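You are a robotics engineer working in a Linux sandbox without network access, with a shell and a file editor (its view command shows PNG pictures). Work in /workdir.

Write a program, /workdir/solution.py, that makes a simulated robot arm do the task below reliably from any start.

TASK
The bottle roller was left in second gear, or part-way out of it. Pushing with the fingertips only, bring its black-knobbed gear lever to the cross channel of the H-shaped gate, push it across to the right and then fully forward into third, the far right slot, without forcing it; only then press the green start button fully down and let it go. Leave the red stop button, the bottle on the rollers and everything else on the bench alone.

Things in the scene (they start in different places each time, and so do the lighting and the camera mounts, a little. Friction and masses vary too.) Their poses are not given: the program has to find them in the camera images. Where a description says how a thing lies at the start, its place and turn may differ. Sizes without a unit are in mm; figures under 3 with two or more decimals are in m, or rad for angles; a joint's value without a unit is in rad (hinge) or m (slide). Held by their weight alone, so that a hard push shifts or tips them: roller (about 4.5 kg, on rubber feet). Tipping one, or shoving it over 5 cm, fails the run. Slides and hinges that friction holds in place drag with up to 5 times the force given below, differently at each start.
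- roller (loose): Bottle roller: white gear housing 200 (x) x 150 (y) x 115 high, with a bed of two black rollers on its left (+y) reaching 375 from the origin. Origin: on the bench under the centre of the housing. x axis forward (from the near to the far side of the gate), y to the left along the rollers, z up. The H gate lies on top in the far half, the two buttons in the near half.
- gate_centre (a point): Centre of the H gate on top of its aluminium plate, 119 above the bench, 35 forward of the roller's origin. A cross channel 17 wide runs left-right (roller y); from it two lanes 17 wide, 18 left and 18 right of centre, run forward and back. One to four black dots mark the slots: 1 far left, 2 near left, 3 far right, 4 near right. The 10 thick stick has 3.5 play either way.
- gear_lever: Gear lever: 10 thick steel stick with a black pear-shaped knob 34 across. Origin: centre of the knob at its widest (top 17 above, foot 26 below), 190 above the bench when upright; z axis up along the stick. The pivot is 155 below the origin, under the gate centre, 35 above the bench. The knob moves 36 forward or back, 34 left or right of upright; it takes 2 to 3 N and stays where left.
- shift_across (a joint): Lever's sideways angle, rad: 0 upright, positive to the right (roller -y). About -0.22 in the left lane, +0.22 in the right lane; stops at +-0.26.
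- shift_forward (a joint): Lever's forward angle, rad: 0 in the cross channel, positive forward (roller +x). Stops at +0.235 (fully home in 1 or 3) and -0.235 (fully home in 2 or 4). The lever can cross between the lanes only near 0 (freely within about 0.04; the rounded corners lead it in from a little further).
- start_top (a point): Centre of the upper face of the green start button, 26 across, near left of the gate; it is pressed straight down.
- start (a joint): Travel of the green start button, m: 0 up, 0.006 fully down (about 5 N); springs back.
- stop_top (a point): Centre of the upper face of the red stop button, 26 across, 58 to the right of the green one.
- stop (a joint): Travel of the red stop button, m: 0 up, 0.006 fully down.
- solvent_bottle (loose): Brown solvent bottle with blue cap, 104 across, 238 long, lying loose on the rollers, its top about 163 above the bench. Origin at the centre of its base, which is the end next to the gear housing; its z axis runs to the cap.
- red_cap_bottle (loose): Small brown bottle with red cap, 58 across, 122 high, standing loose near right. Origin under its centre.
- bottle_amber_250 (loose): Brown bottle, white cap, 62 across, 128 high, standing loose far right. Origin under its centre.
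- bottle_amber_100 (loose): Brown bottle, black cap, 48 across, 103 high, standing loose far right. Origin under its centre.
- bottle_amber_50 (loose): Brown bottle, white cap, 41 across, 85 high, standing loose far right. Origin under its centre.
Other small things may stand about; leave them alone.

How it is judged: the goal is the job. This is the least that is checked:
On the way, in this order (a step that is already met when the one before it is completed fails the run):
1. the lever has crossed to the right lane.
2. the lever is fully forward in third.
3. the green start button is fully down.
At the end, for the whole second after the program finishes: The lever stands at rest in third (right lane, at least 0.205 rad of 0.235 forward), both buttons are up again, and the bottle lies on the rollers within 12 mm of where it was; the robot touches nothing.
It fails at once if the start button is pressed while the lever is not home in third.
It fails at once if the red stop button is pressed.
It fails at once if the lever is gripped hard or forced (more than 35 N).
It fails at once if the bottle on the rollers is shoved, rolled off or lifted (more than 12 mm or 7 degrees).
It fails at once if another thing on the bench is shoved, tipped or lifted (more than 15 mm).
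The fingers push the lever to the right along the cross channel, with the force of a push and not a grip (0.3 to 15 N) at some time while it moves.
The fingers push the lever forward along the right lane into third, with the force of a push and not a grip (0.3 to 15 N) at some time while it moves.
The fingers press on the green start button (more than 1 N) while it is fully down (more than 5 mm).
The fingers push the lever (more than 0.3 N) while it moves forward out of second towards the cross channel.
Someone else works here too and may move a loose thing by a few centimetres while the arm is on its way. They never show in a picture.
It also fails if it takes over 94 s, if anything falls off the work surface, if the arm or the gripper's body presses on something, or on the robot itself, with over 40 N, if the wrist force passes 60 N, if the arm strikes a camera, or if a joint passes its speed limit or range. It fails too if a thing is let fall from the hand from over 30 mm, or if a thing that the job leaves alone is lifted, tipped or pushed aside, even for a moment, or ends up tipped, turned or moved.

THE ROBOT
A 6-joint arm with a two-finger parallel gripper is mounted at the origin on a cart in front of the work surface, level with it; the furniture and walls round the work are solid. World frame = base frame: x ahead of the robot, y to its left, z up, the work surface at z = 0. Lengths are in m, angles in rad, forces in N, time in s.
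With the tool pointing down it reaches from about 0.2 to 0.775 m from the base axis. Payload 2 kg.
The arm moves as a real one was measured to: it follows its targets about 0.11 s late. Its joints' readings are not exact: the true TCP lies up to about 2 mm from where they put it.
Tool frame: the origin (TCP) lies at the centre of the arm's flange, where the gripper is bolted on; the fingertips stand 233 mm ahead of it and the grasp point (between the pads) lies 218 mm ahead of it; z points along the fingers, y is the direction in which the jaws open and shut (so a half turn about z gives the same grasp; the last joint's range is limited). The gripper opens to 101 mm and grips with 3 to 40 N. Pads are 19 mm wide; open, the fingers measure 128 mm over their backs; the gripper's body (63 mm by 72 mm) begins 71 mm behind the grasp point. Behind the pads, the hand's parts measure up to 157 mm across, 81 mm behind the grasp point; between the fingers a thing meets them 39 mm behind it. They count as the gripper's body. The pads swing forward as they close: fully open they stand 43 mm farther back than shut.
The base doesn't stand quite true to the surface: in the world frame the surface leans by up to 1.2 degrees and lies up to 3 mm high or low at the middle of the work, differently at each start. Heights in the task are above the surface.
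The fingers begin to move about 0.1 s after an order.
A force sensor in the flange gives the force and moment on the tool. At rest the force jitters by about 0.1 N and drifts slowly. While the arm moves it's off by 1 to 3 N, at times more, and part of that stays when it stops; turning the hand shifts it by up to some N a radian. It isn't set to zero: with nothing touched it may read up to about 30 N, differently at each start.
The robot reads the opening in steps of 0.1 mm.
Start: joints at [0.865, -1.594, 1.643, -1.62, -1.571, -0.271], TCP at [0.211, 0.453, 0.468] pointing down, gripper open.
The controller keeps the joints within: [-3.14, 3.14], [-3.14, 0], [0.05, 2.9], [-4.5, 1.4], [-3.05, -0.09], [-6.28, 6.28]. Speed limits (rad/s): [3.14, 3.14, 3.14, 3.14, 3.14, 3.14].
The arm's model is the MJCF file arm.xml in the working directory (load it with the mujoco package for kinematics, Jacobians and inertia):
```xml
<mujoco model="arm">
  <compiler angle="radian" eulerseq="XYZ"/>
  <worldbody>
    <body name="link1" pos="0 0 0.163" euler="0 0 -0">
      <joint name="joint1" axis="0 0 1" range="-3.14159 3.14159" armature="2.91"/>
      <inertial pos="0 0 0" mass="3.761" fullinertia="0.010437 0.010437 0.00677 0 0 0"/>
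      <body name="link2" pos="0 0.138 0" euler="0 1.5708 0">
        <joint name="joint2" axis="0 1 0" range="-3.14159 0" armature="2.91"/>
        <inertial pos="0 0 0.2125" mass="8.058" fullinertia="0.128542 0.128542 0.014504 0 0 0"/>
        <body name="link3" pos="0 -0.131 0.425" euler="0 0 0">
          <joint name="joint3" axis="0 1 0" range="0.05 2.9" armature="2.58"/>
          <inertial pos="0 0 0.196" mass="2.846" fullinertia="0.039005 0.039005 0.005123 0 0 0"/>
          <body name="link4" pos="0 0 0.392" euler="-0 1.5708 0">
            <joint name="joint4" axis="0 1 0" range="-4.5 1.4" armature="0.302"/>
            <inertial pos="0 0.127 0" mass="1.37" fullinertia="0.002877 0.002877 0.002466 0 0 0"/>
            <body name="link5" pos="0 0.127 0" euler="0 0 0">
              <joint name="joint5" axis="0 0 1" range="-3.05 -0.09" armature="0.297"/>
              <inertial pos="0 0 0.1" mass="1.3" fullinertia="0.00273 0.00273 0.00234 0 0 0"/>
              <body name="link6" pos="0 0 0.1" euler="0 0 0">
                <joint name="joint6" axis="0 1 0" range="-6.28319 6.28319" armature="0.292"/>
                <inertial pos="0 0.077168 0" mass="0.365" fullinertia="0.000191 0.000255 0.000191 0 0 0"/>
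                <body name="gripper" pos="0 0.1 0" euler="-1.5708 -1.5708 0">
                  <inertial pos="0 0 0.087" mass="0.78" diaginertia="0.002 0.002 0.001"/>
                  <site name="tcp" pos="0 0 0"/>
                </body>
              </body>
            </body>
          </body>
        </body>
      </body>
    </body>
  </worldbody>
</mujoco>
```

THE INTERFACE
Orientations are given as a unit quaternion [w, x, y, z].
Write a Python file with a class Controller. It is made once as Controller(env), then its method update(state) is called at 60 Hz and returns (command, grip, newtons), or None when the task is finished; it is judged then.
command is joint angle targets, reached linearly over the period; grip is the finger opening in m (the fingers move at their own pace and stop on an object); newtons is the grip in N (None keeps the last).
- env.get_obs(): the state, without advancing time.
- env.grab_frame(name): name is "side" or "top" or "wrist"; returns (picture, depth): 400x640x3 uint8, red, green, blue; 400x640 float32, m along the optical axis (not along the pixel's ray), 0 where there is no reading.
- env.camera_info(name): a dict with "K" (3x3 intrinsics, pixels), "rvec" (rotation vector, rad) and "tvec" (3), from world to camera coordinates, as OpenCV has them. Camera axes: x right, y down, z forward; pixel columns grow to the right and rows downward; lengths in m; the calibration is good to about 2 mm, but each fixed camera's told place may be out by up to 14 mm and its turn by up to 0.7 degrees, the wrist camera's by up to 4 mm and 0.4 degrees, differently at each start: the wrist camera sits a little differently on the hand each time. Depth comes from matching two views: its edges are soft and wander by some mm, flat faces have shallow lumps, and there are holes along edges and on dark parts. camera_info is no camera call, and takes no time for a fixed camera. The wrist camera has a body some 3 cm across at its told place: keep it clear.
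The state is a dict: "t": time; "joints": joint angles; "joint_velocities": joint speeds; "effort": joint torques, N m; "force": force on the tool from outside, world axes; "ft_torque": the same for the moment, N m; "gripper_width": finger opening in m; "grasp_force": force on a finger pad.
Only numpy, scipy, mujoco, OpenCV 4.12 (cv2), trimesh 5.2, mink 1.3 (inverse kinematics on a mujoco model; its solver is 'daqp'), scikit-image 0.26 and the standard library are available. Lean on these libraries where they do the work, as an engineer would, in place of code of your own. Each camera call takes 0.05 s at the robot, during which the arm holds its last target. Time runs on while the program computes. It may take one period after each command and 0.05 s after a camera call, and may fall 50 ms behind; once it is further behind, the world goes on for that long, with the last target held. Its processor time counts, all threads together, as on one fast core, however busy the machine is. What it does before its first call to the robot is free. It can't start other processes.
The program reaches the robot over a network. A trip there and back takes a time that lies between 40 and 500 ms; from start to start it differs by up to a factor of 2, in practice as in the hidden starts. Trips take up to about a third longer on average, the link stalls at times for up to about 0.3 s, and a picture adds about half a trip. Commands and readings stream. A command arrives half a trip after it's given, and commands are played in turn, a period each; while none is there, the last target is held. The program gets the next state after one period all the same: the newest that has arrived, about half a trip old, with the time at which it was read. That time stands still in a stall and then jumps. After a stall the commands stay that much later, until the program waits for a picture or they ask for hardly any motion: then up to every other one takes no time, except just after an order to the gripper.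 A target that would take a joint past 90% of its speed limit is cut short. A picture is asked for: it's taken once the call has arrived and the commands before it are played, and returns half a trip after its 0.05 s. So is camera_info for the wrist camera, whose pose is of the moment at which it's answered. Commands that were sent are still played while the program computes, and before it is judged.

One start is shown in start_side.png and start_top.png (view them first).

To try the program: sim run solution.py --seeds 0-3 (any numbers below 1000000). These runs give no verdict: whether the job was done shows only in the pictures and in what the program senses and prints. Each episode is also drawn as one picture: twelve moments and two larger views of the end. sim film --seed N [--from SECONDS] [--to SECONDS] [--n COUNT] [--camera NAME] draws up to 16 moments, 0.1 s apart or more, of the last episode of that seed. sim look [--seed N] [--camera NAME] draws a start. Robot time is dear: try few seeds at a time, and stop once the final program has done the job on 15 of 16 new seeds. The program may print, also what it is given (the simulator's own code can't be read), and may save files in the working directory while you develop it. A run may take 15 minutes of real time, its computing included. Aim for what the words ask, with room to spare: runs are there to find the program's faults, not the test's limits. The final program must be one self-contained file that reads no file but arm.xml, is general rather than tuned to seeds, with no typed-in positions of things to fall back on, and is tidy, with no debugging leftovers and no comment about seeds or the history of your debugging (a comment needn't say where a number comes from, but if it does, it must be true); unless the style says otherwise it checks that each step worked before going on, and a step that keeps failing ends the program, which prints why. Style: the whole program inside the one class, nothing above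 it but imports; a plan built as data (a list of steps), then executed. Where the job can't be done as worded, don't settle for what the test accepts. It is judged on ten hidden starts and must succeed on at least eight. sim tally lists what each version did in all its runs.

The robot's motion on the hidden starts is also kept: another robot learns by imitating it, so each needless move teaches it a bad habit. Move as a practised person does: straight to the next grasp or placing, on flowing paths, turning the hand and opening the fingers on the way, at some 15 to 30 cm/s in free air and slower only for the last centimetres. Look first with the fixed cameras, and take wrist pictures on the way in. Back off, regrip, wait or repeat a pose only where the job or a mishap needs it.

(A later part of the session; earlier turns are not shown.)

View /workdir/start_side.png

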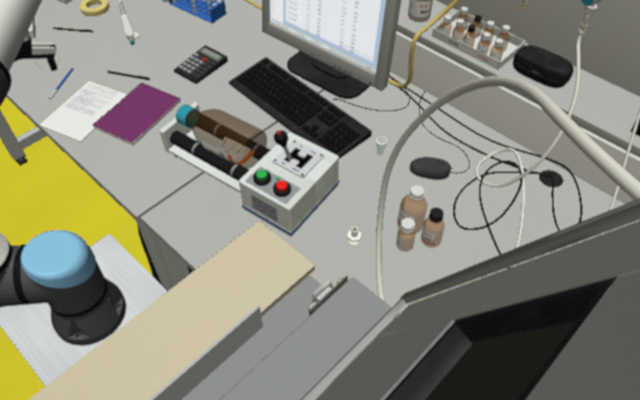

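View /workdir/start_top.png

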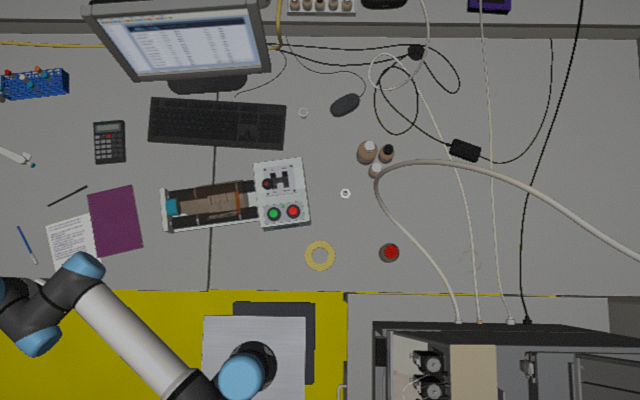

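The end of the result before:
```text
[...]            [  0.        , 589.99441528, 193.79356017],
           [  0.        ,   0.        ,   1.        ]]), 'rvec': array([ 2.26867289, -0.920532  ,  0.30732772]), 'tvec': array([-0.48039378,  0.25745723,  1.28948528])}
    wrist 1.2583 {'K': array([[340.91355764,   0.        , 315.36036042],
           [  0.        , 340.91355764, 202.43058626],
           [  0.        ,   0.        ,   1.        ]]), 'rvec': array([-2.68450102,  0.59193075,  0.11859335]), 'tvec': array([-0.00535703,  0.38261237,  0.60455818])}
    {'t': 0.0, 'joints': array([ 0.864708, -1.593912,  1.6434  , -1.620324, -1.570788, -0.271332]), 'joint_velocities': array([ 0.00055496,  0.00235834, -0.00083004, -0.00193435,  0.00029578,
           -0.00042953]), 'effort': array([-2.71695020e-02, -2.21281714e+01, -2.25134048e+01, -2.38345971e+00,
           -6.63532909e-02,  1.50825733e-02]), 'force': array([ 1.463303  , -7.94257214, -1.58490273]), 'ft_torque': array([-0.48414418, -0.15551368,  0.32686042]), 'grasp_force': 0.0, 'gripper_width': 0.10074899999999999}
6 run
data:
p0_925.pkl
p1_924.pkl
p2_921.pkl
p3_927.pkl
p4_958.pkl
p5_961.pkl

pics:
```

```bash
cd /workdir; cat > v.py <<'E'
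import pickle,glob,cv2,numpy as np,mujoco
np.set_printoptions(precision=4,suppress=True)
D=[pickle.load(open(f,'rb')) for f in sorted(glob.glob('data/p*'))]
cv2.imwrite('a.png',np.vstack([np.hstack([D[i*2+j]['top'][0][0][:,:,::-1] for j in range(2)]) for i in range(3)]))
cv2.imwrite('b.png',np.vstack([np.hstack([D[i*2+j]['side'][0][0][:,:,::-1] for j in range(2)]) for i in range(3)]))
d=D[0]
def dv(z,a,b): 
    o=cv2.applyColorMap(np.uint8(np.clip((z-a)/(b-a),0,1)*255),cv2.COLORMAP_TURBO);o[z==0]=0;return o
cv2.imwrite('c.png',np.vstack([np.hstack([d['wrist'][0][0][:,:,::-1],dv(d['wrist'][0][1],0.05,0.7)]),np.hstack([dv(d['top'][0][1],1.2,1.7),dv(d['side'][0][1],.8,1.8)])]))
m=mujoco.MjModel.from_xml_path('arm.xml');da=mujoco.MjData(m);da.qpos[:]=d['st']['joints'];mujoco.mj_forward(m,da)
Rt=da.site_xmat[0].reshape(3,3);pt=da.site_xpos[0];print(Rt,pt)
for n in ['top','side','wrist']:
    c=d[n][1];R=cv2.Rodrigues(c['rvec'])[0];p=-R.T@c['tvec'];print(n,p,R.T)
print(Rt.T@(p-pt),Rt.T@R.T)
E
python v.py
```

View /workdir/a.png

View /workdir/b.png

View /workdir/c.png

```text
[[ 0.4212  0.907  -0.    ]
 [ 0.907  -0.4212  0.    ]
 [-0.     -0.     -1.    ]] [0.2106 0.4535 0.4685]
top [ 0.2256 -0.2054  1.6406] [[-0.012  -0.9839  0.1784]
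 [-0.9999  0.0128  0.0031]
 [-0.0054 -0.1783 -0.984 ]]
side [-0.1268 -0.8027  1.1254] [[ 0.7181 -0.505   0.4789]
 [-0.6949 -0.5575  0.4542]
 [ 0.0376 -0.6589 -0.7513]]
wrist [0.2516 0.531  0.4082] [[ 0.9073 -0.3876 -0.1627]
 [-0.4204 -0.8358 -0.3531]
 [ 0.0009  0.3888 -0.9213]]
[0.0876 0.0045 0.0603] [[ 0.0009 -0.9213 -0.3888]
 [ 1.      0.0005  0.0012]
 [-0.0009 -0.3888  0.9213]]
```

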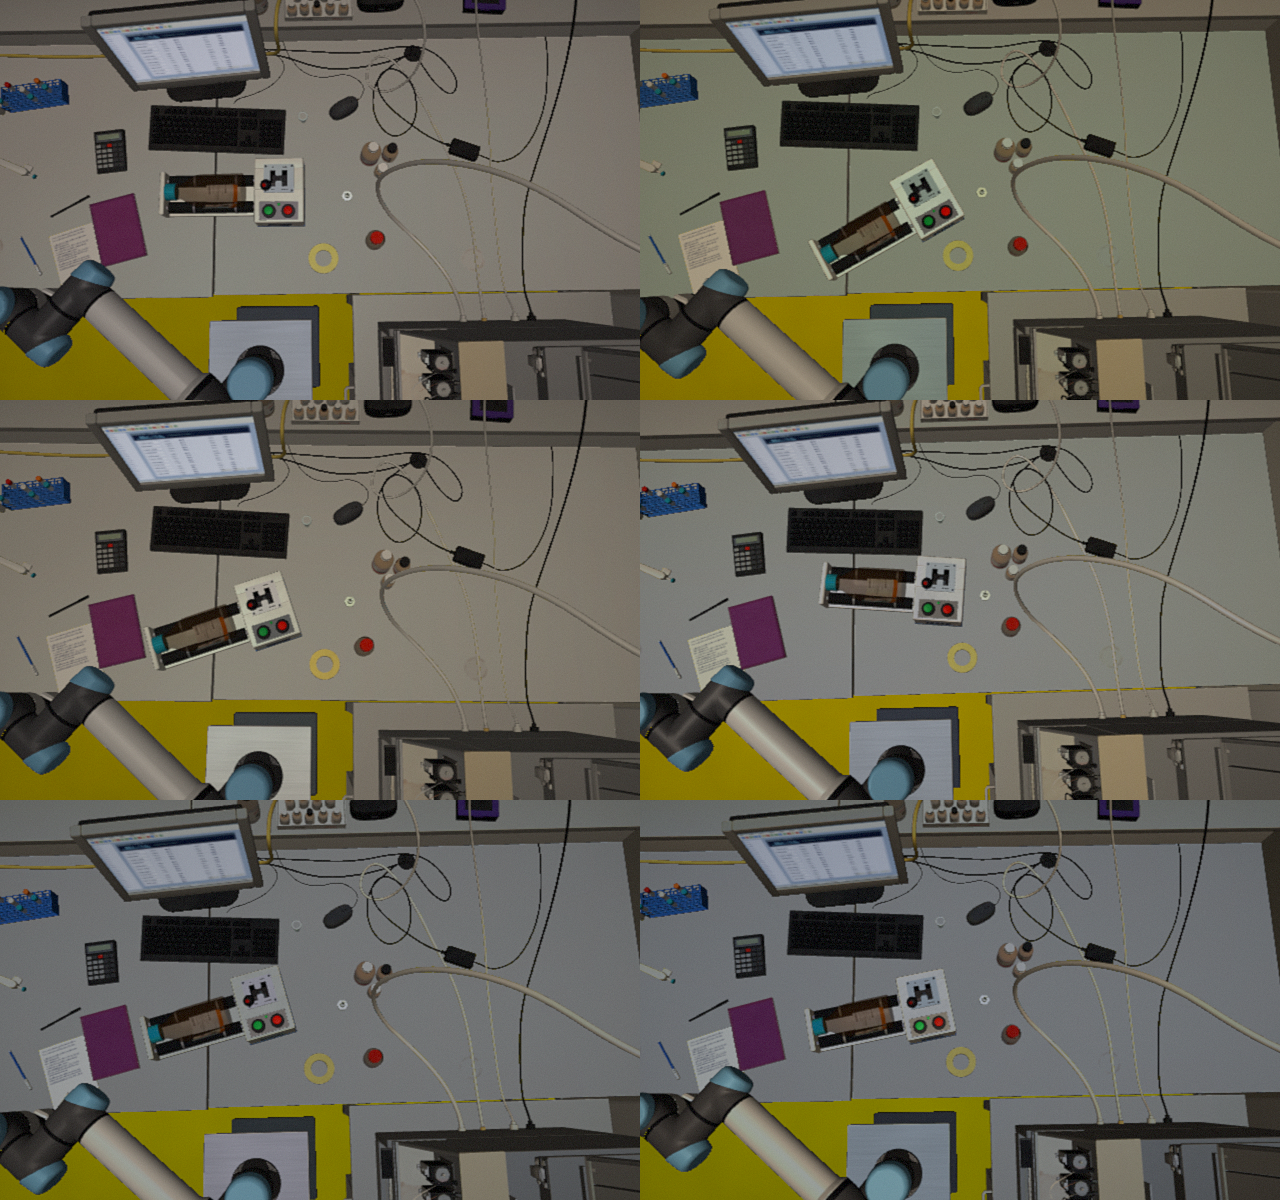

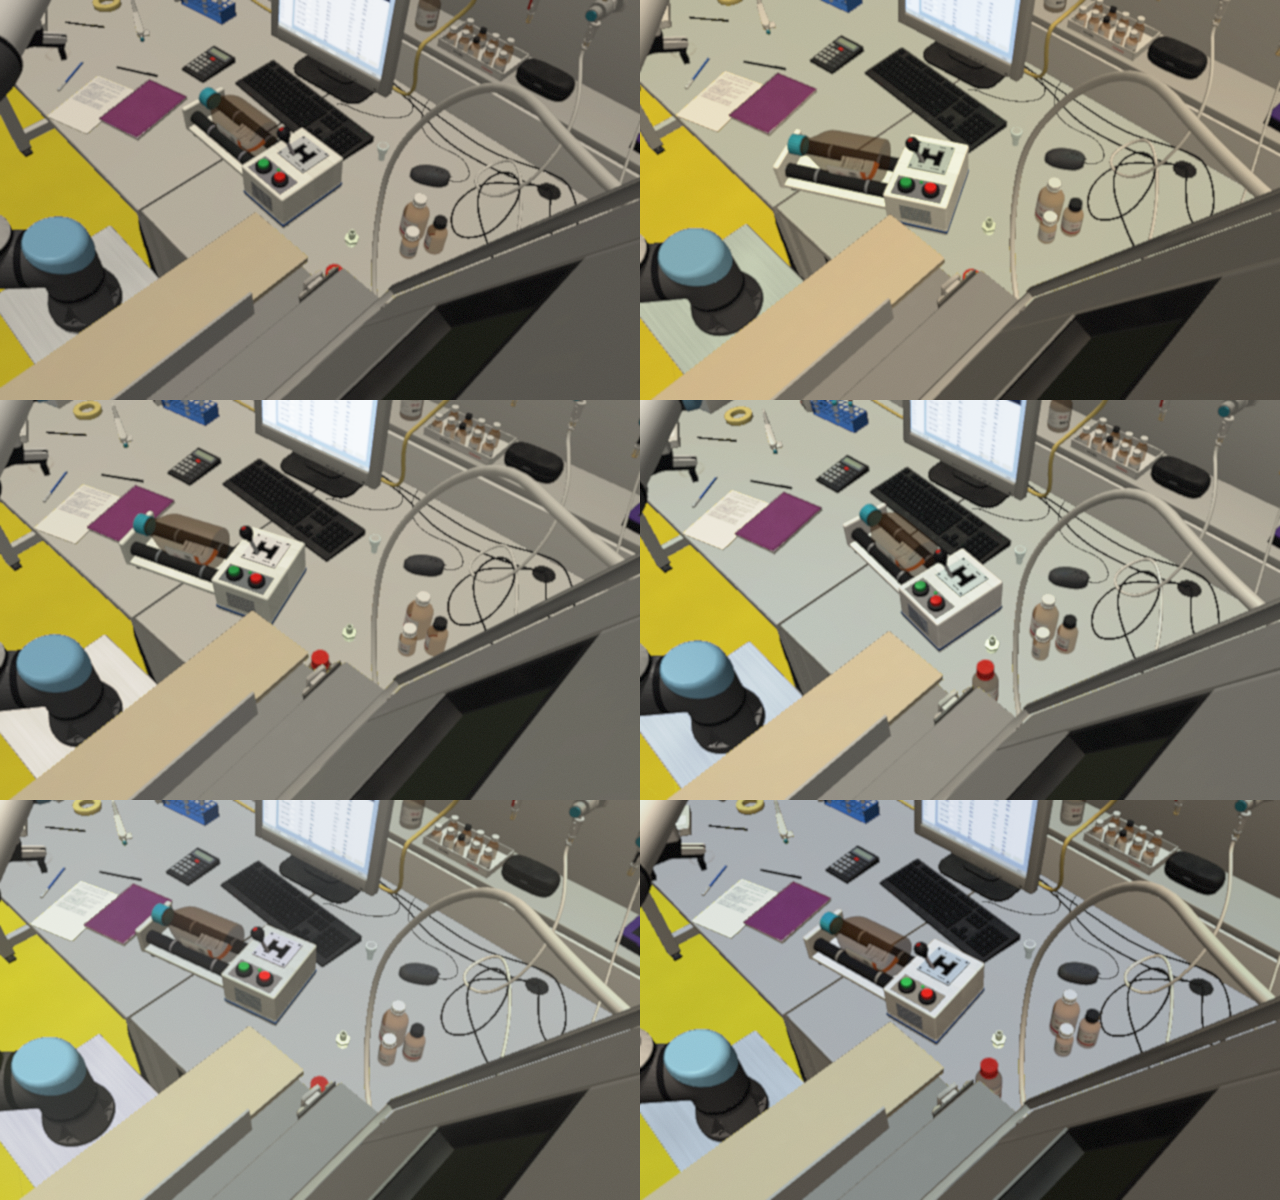

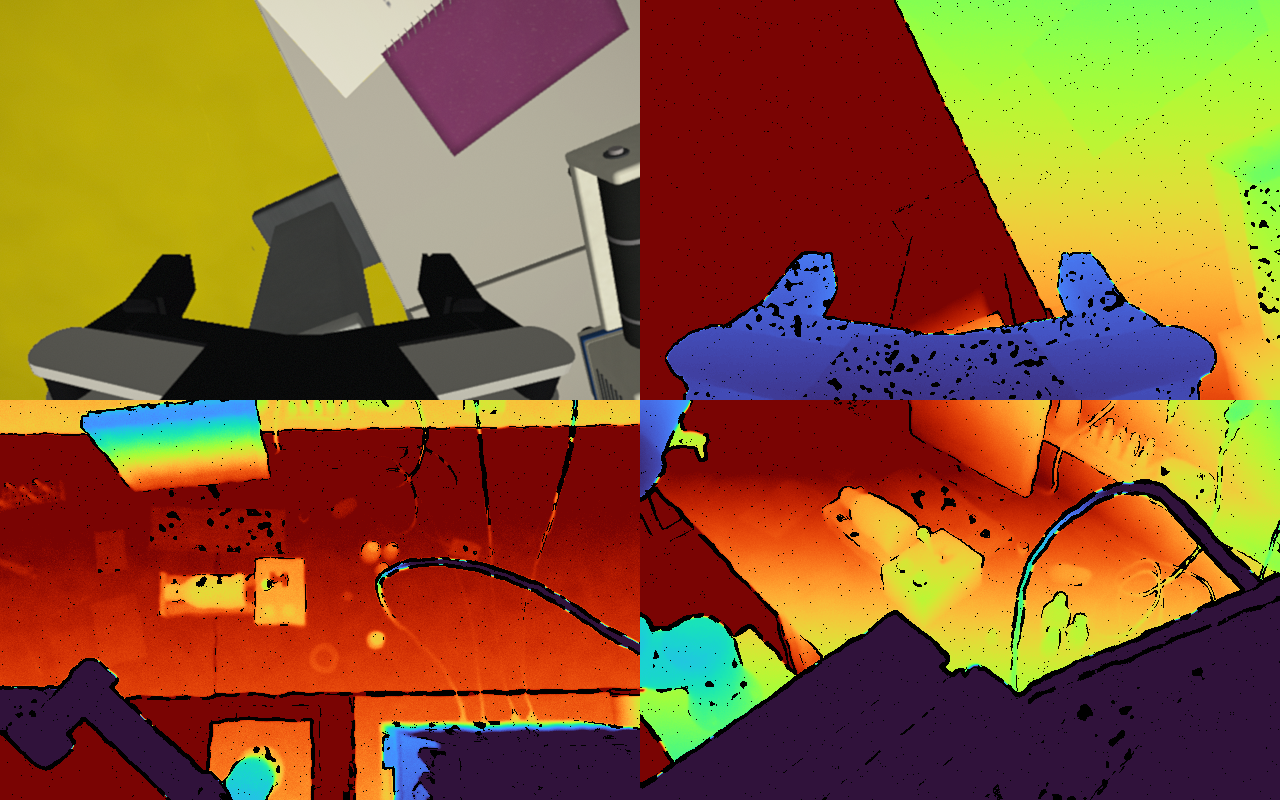

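```bash
cd /workdir; cat > v2.py <<'E'
import pickle,glob,cv2,numpy as np
np.set_printoptions(precision=4,suppress=True)
D=[pickle.load(open(f,'rb')) for f in sorted(glob.glob('data/p*'))]
def cloud(z,c):
    R=cv2.Rodrigues(c['rvec'])[0];K=c['K'];v,u=np.mgrid[:400,:640]
    P=np.dstack([(u-K[0,2])/K[0,0]*z,(v-K[1,2])/K[1,1]*z,z]);return (P-c['tvec'])@R
T=[]
for d in D:
  for n in ['top','side']:
    (im,z),c=d[n];P=cloud(z,c);h=cv2.cvtColor(im,cv2.COLOR_RGB2HSV)
    for nm,m in [('g',(h[...,0]>50)&(h[...,0]<85)&(h[...,1]>120)&(h[...,2]>50)),('r',((h[...,0]<7)|(h[...,0]>172))&(h[...,1]>160)&(h[...,2]>70))]:
        k,l,s,ce=cv2.connectedComponentsWithStats(m.astype(np.uint8))
        for i in range(1,k):
            mm=(l==i)&(z>0)
            if s[i,4]>15 and mm.any(): print(n,nm,s[i,4],ce[i],np.median(P[mm],0),np.median(h[l==i],0))
  T.append(cv2.resize(d['top'][0][0][140:260,220:340,::-1],None,fx=4,fy=4,interpolation=cv2.INTER_CUBIC))
  print()
cv2.imwrite('a.png',np.vstack([np.hstack(T[:3]),np.hstack(T[3:])]))
H=np.zeros((300,400))
for n in ['top','side']:
    (im,z),c=D[0][n];P=cloud(z,c)[z>0]
    i=((1.2-P[:,0])/.005).astype(int);j=((1-P[:,1])/.005).astype(int);ok=(i>=0)&(i<300)&(j>=0)&(j<400)
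    np.maximum.at(H,(i[ok],j[ok]),P[ok,2])
o=cv2.resize(cv2.applyColorMap(np.uint8(np.clip(H/.8,0,1)*255),cv2.COLORMAP_TURBO),None,fx=3,fy=3,interpolation=0)
for x in np.arange(0,1.2,.2): cv2.putText(o,'x%.1f'%x,(0,int((1.2-x)*600)),0,.5,(255,255,255));o[int((1.2-x)*600)]=128
for y in np.arange(-.8,1,.2): cv2.putText(o,'y%.1f'%y,(int((1-y)*600),15),0,.5,(255,255,255));o[:,int((1-y)*600)]=128
cv2.imwrite('b.png',o)
E
python v2.py
```

View /workdir/a.png

View /workdir/b.png

```text
top g 68 [267.9706 210.0588] [ 0.4733 -0.0519  0.1396] [ 68.  191.5 120.5]
top r 17 [ 6.5882 84.1176] [0.9036 0.8014 0.0863] [  2. 230. 108.]
top r 62 [287.3871 209.7097] [ 0.4737 -0.1084  0.1377] [  2. 231. 154.]
top r 143 [376.5175 237.2727] [ 0.3904 -0.3741  0.1196] [  2. 229. 144.]
side g 93 [263.0108 163.7527] [ 0.4798 -0.0483  0.1274] [ 66. 176. 138.]
side r 94 [279.2447 176.7766] [ 0.478  -0.1048  0.1302] [  1. 218. 171.]
side r 36 [330.1111 267.6944] [ 0.3215 -0.4182  0.2609] [  3.  185.5 183.5]

top g 65 [287.9846 220.6769] [ 0.4269 -0.0957  0.1298] [ 66. 218. 109.]
top r 16 [ 98.9375 141.125 ] [0.7098 0.518  0.0111] [  3.  220.5 107. ]
top r 69 [305.087  210.8986] [ 0.4554 -0.1459  0.1276] [  1. 255. 168.]
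top r 142 [379.7465 243.5352] [ 0.3561 -0.3646  0.1092] [  3.  234.  131.5]
side g 104 [265.4423 182.5865] [ 0.4381 -0.1239  0.1251] [ 65. 176. 140.]
side r 16 [200.1875  48.5   ] [0.7238 0.491  0.0025] [  2.  188.5 142. ]
side r 16 [269.9375 139.6875] [ 0.4999 -0.0804  0.1872] [  1.5 197.  120.5]
side r 114 [290.1491 187.7982] [ 0.4661 -0.1747  0.124 ] [  1.  221.  195.5]

top g 67 [262.8806 231.194 ] [ 0.4348 -0.0207  0.1448] [ 67. 196. 106.]
top r 19 [ 7.8421 81.1579] [0.9289 0.8113 0.0925] [  2. 233. 114.]
top r 66 [281.8485 225.0606] [ 0.4523 -0.0762  0.1465] [  2. 245. 157.]
top r 144 [366.0278 244.5208] [ 0.3969 -0.322   0.1236] [  2. 236. 142.]
side g 95 [233.4842 170.7158] [ 0.4162 -0.0161  0.1281] [ 66. 173. 133.]
side r 98 [255.5306 178.3571] [ 0.4347 -0.0721  0.1282] [  1. 217. 181.]
side r 232 [319.3362 258.6293] [ 0.382  -0.3186  0.1096] [  2. 205. 194.]

top g 63 [287.3492 207.5714] [ 0.4938 -0.0982  0.1438] [ 66. 191. 117.]
top r 18 [ 3.7778 88.5   ] [0.9215 0.8142 0.1085] [  2. 232. 124.]
top r 65 [306.8769 208.8769] [ 0.4873 -0.1577  0.1448] [  2. 241. 155.]
top r 135 [371.9481 223.7259] [ 0.4389 -0.3505  0.1224] [  2. 233. 137.]
side g 87 [279.8621 185.9885] [ 0.4896 -0.0941  0.1437] [ 66. 159. 148.]
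side r 100 [295.64 200.42] [ 0.4849 -0.151   0.1422] [  1.  205.  190.5]
side r 276 [344.7391 270.058 ] [ 0.437  -0.3458  0.1197] [  2. 205. 194.]

top g 70 [257.2571 224.8714] [ 0.458  -0.0153  0.1234] [ 67.  205.  124.5]
top r 70 [276.4571 219.2857] [ 0.473  -0.0717  0.1237] [  2. 232. 163.]
top r 143 [374.6154 255.8112] [ 0.3556 -0.3564  0.1097] [  2. 230. 121.]
side g 69 [243.1884 166.3188] [ 0.4562 -0.0295  0.1361] [ 65. 155. 174.]
side r 75 [263.96   175.5467] [ 0.4725 -0.084   0.1338] [  1. 196. 235.]
side r 106 [319.4151 281.9717] [ 0.367  -0.3639  0.121 ] [  1. 174. 186.]

top g 67 [279.209  225.2985] [ 0.4423 -0.0809  0.1317] [ 66. 195. 141.]
top r 19 [ 6.4737 89.3158] [0.9223 0.8107 0.0819] [  2. 226. 105.]
top r 65 [298.2923 221.3385] [ 0.4526 -0.1376  0.1316] [  2. 226. 166.]
top r 127 [372.1732 231.126 ] [ 0.4198 -0.3589  0.107 ] [  1. 226. 121.]
side g 103 [266.0874 182.5825] [ 0.435  -0.0794  0.1412] [ 66. 177. 172.]
side r 107 [286.4486 193.6636] [ 0.445  -0.1355  0.1403] [  1. 218. 212.]
side r 285 [348.5228 268.3719] [ 0.4121 -0.36    0.1191] [  1. 201. 172.]
```

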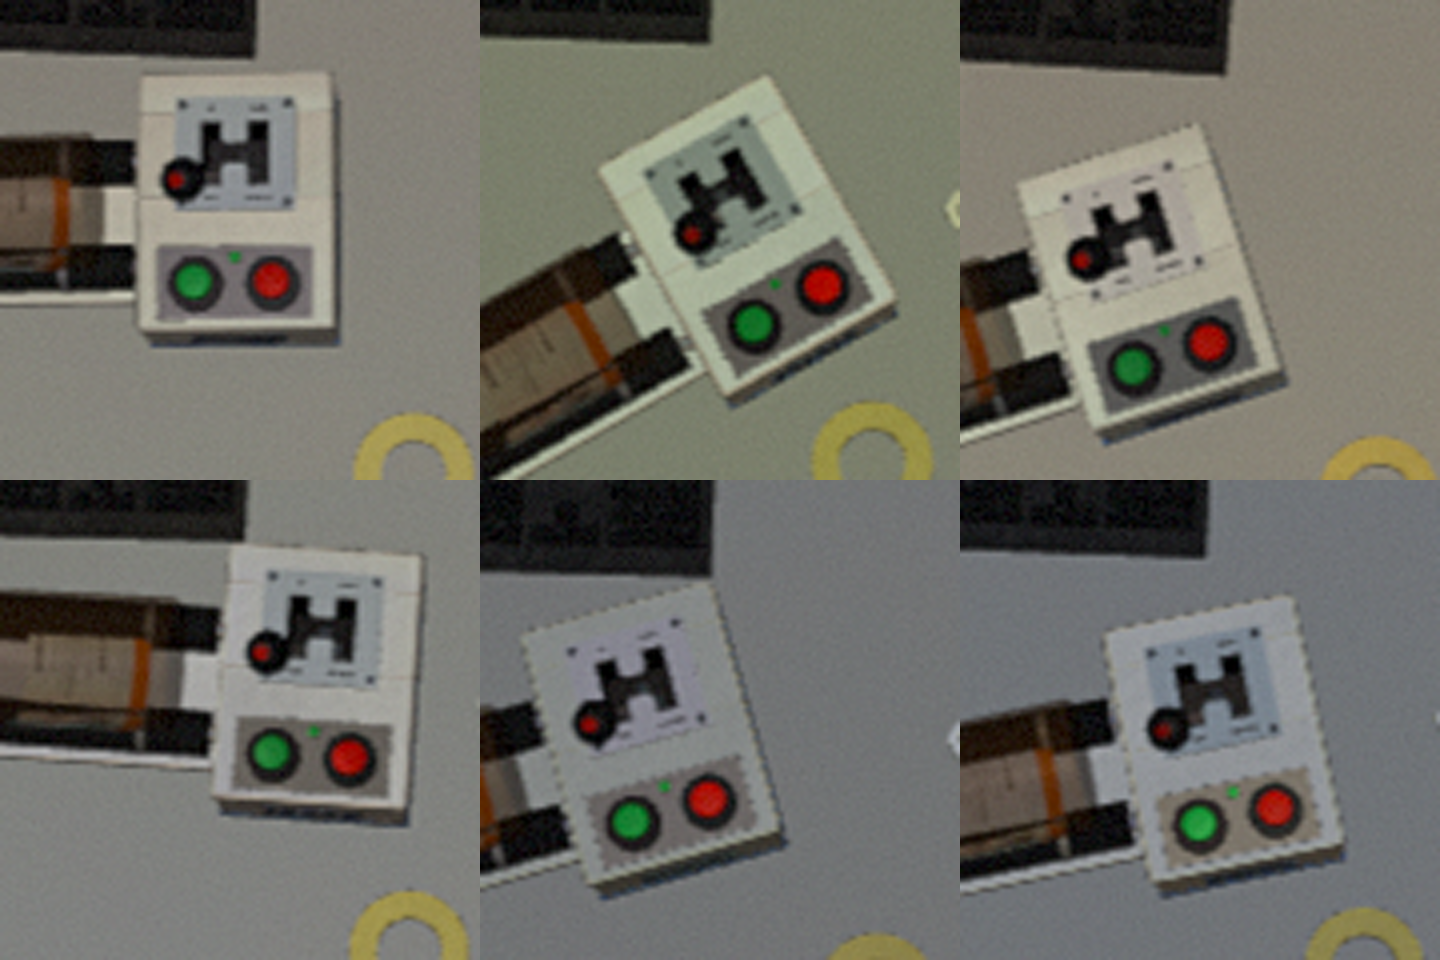

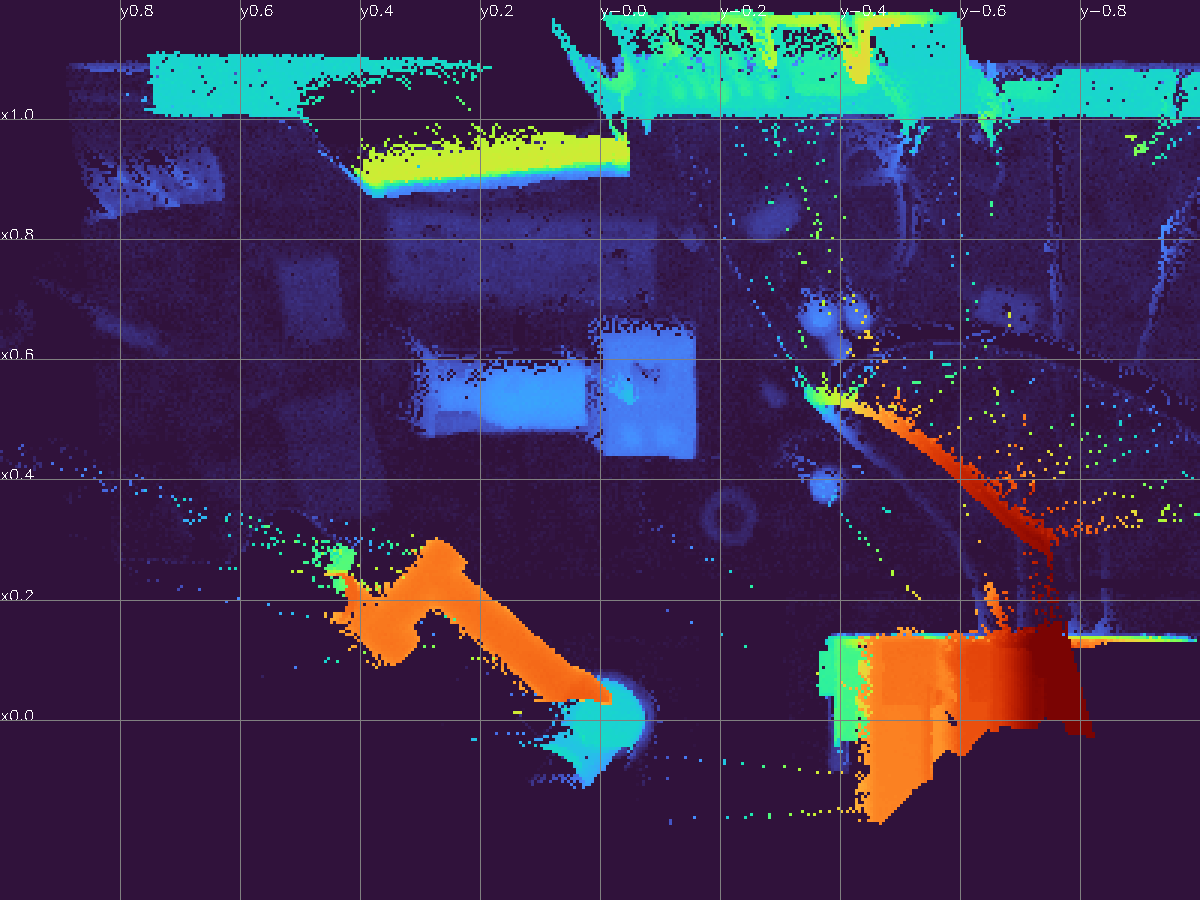

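```bash
cd /workdir; cat > probe2.py <<'E'
import numpy as np, pickle, time, os, cv2, mujoco, mink
class Controller:
    def __init__(s, env):
        s.env=env; s.m=mujoco.MjModel.from_xml_path('arm.xml'); s.c=mink.Configuration(s.m)
        s.task=mink.FrameTask('tcp','site',1.0,0.5); s.g=s.run(); s.log=[]
    def update(s, st):
        s.st=st; s.log.append(st)
        q=next(s.g,None)
        return None if q is None else (q,0.0,20.)
    def ik(s,p,yaw):
        c,n=np.cos(yaw),np.sin(yaw);R=np.array([[c,n,0],[n,-c,0],[0,0,-1.]])
        s.task.set_target(mink.SE3.from_rotation_and_translation(mink.SO3.from_matrix(R),p+[0,0,.233]))
        for _ in range(2): s.c.integrate_inplace(mink.solve_ik(s.c,[s.task],1.,'daqp',1e-9),1.)
        return s.c.q.copy()
    def go(s,p,yaw,T):
        n=int(T*60)
        for i in range(1,n+1):
            u=i/n;u=u**3*(10-15*u+6*u*u)
            yield s.ik(s.p+(p-s.p)*u,s.y+(yaw-s.y)*u)
        s.p,s.y=p,yaw
        for i in range(20): yield s.c.q.copy()
    def run(s):
        s.c.update(s.st['joints']);T=s.c.get_transform_frame_to_world('tcp','site');s.p=T.translation()-[0,0,.233];R=T.rotation().as_matrix();s.y=np.arctan2(R[1,0],R[0,0])
        im,z=s.env.grab_frame('top');c=s.env.camera_info('top')
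        R=cv2.Rodrigues(c['rvec'])[0];K=c['K'];v,u=np.mgrid[:400,:640]
        P=(np.dstack([(u-K[0,2])/K[0,0]*z,(v-K[1,2])/K[1,1]*z,z])-c['tvec'])@R
        h=cv2.cvtColor(im,cv2.COLOR_RGB2HSV);B=[]
        for m in [(h[...,0]>50)&(h[...,0]<85)&(h[...,1]>120)&(h[...,2]>50),((h[...,0]<7)|(h[...,0]>172))&(h[...,1]>160)&(h[...,2]>70)]:
            k,l,st,ce=cv2.connectedComponentsWithStats(m.astype(np.uint8))
            B.append([np.median(P[(l==i)&(z>0)],0) for i in range(1,k) if st[i,4]>40 and ((l==i)&(z>0)).any()])
        g,r=min([(a,b) for a in B[0] for b in B[1]],key=lambda x:abs(np.linalg.norm(x[0]-x[1])-.058))
        ey=g-r;ey[2]=0;ey/=np.linalg.norm(ey);ex=np.array([ey[1],-ey[0],0]);o=(g+r)/2+.062*ex;o[2]=0;yaw=np.arctan2(ex[1],ex[0])
        out=[]
        for (x,y,zz,T) in [(-.06,.06,.27,3.5),(-.045,.034,.225,1),(0.0,.02,.235,1),(-.06,.03,.19,1.5)]:
            yield from s.go(o+x*ex+y*ey+[0,0,zz],yaw,T)
            f=s.env.grab_frame('wrist');st=s.env.get_obs();out.append(dict(f=f,st=st,c=s.env.camera_info('wrist')))
        pickle.dump(dict(w=out,o=o,yaw=yaw,side=(s.env.grab_frame('side'),s.env.camera_info('side')),log=s.log),open('data/w%d.pkl'%os.getpid(),'wb'))
        print(os.getpid())
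E
sim run probe2.py --seeds 0-3
cat > v3.py <<'E'
import pickle,glob,cv2,numpy as np
D=[pickle.load(open(f,'rb')) for f in sorted(glob.glob('data/w*'))]
def dv(z,a,b): 
    o=cv2.applyColorMap(np.uint8(np.clip((z-a)/(b-a),0,1)*255),cv2.COLORMAP_TURBO);o[z==0]=0;return o
cv2.imwrite('a.png',np.vstack([np.hstack([w['f'][0][:,:,::-1],dv(w['f'][1],.1,.4)]) for w in D[0]['w']]))
cv2.imwrite('b.png',np.vstack([np.hstack([d['w'][1]['f'][0][:,:,::-1],cv2.resize(d['side'][0][0][40:173,160:373,::-1],(640,400),interpolation=cv2.INTER_CUBIC)]) for d in D]))
E
python v3.py
```

View /workdir/a.png

View /workdir/b.png

```text
seed 0: ran (13.02 s)
  peaks (forces smoothed over 0.04 s; joint_speed as a share of its limit): {'wrist_N': 0.44, 'joint_speed': 0.22}
  printed:
    1054
seed 1: ran (12.97 s)
  peaks (forces smoothed over 0.04 s; joint_speed as a share of its limit): {'wrist_N': 0.66, 'joint_speed': 0.27}
  printed:
    1057
seed 2: ran (12.93 s)
  peaks (forces smoothed over 0.04 s; joint_speed as a share of its limit): {'wrist_N': 0.77, 'joint_speed': 0.25}
  printed:
    1059
seed 3: ran (12.11 s)
  peaks (forces smoothed over 0.04 s; joint_speed as a share of its limit): {'wrist_N': 0.34, 'joint_speed': 0.23}
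  printed:
    1060
seed 0 drawn, picture: /workdir/pics/film_10_0.png
seed 1 drawn, picture: /workdir/pics/film_10_1.png
seed 2 drawn, picture: /workdir/pics/film_10_2.png
seed 3 drawn, picture: /workdir/pics/film_10_3.png
4 run
```

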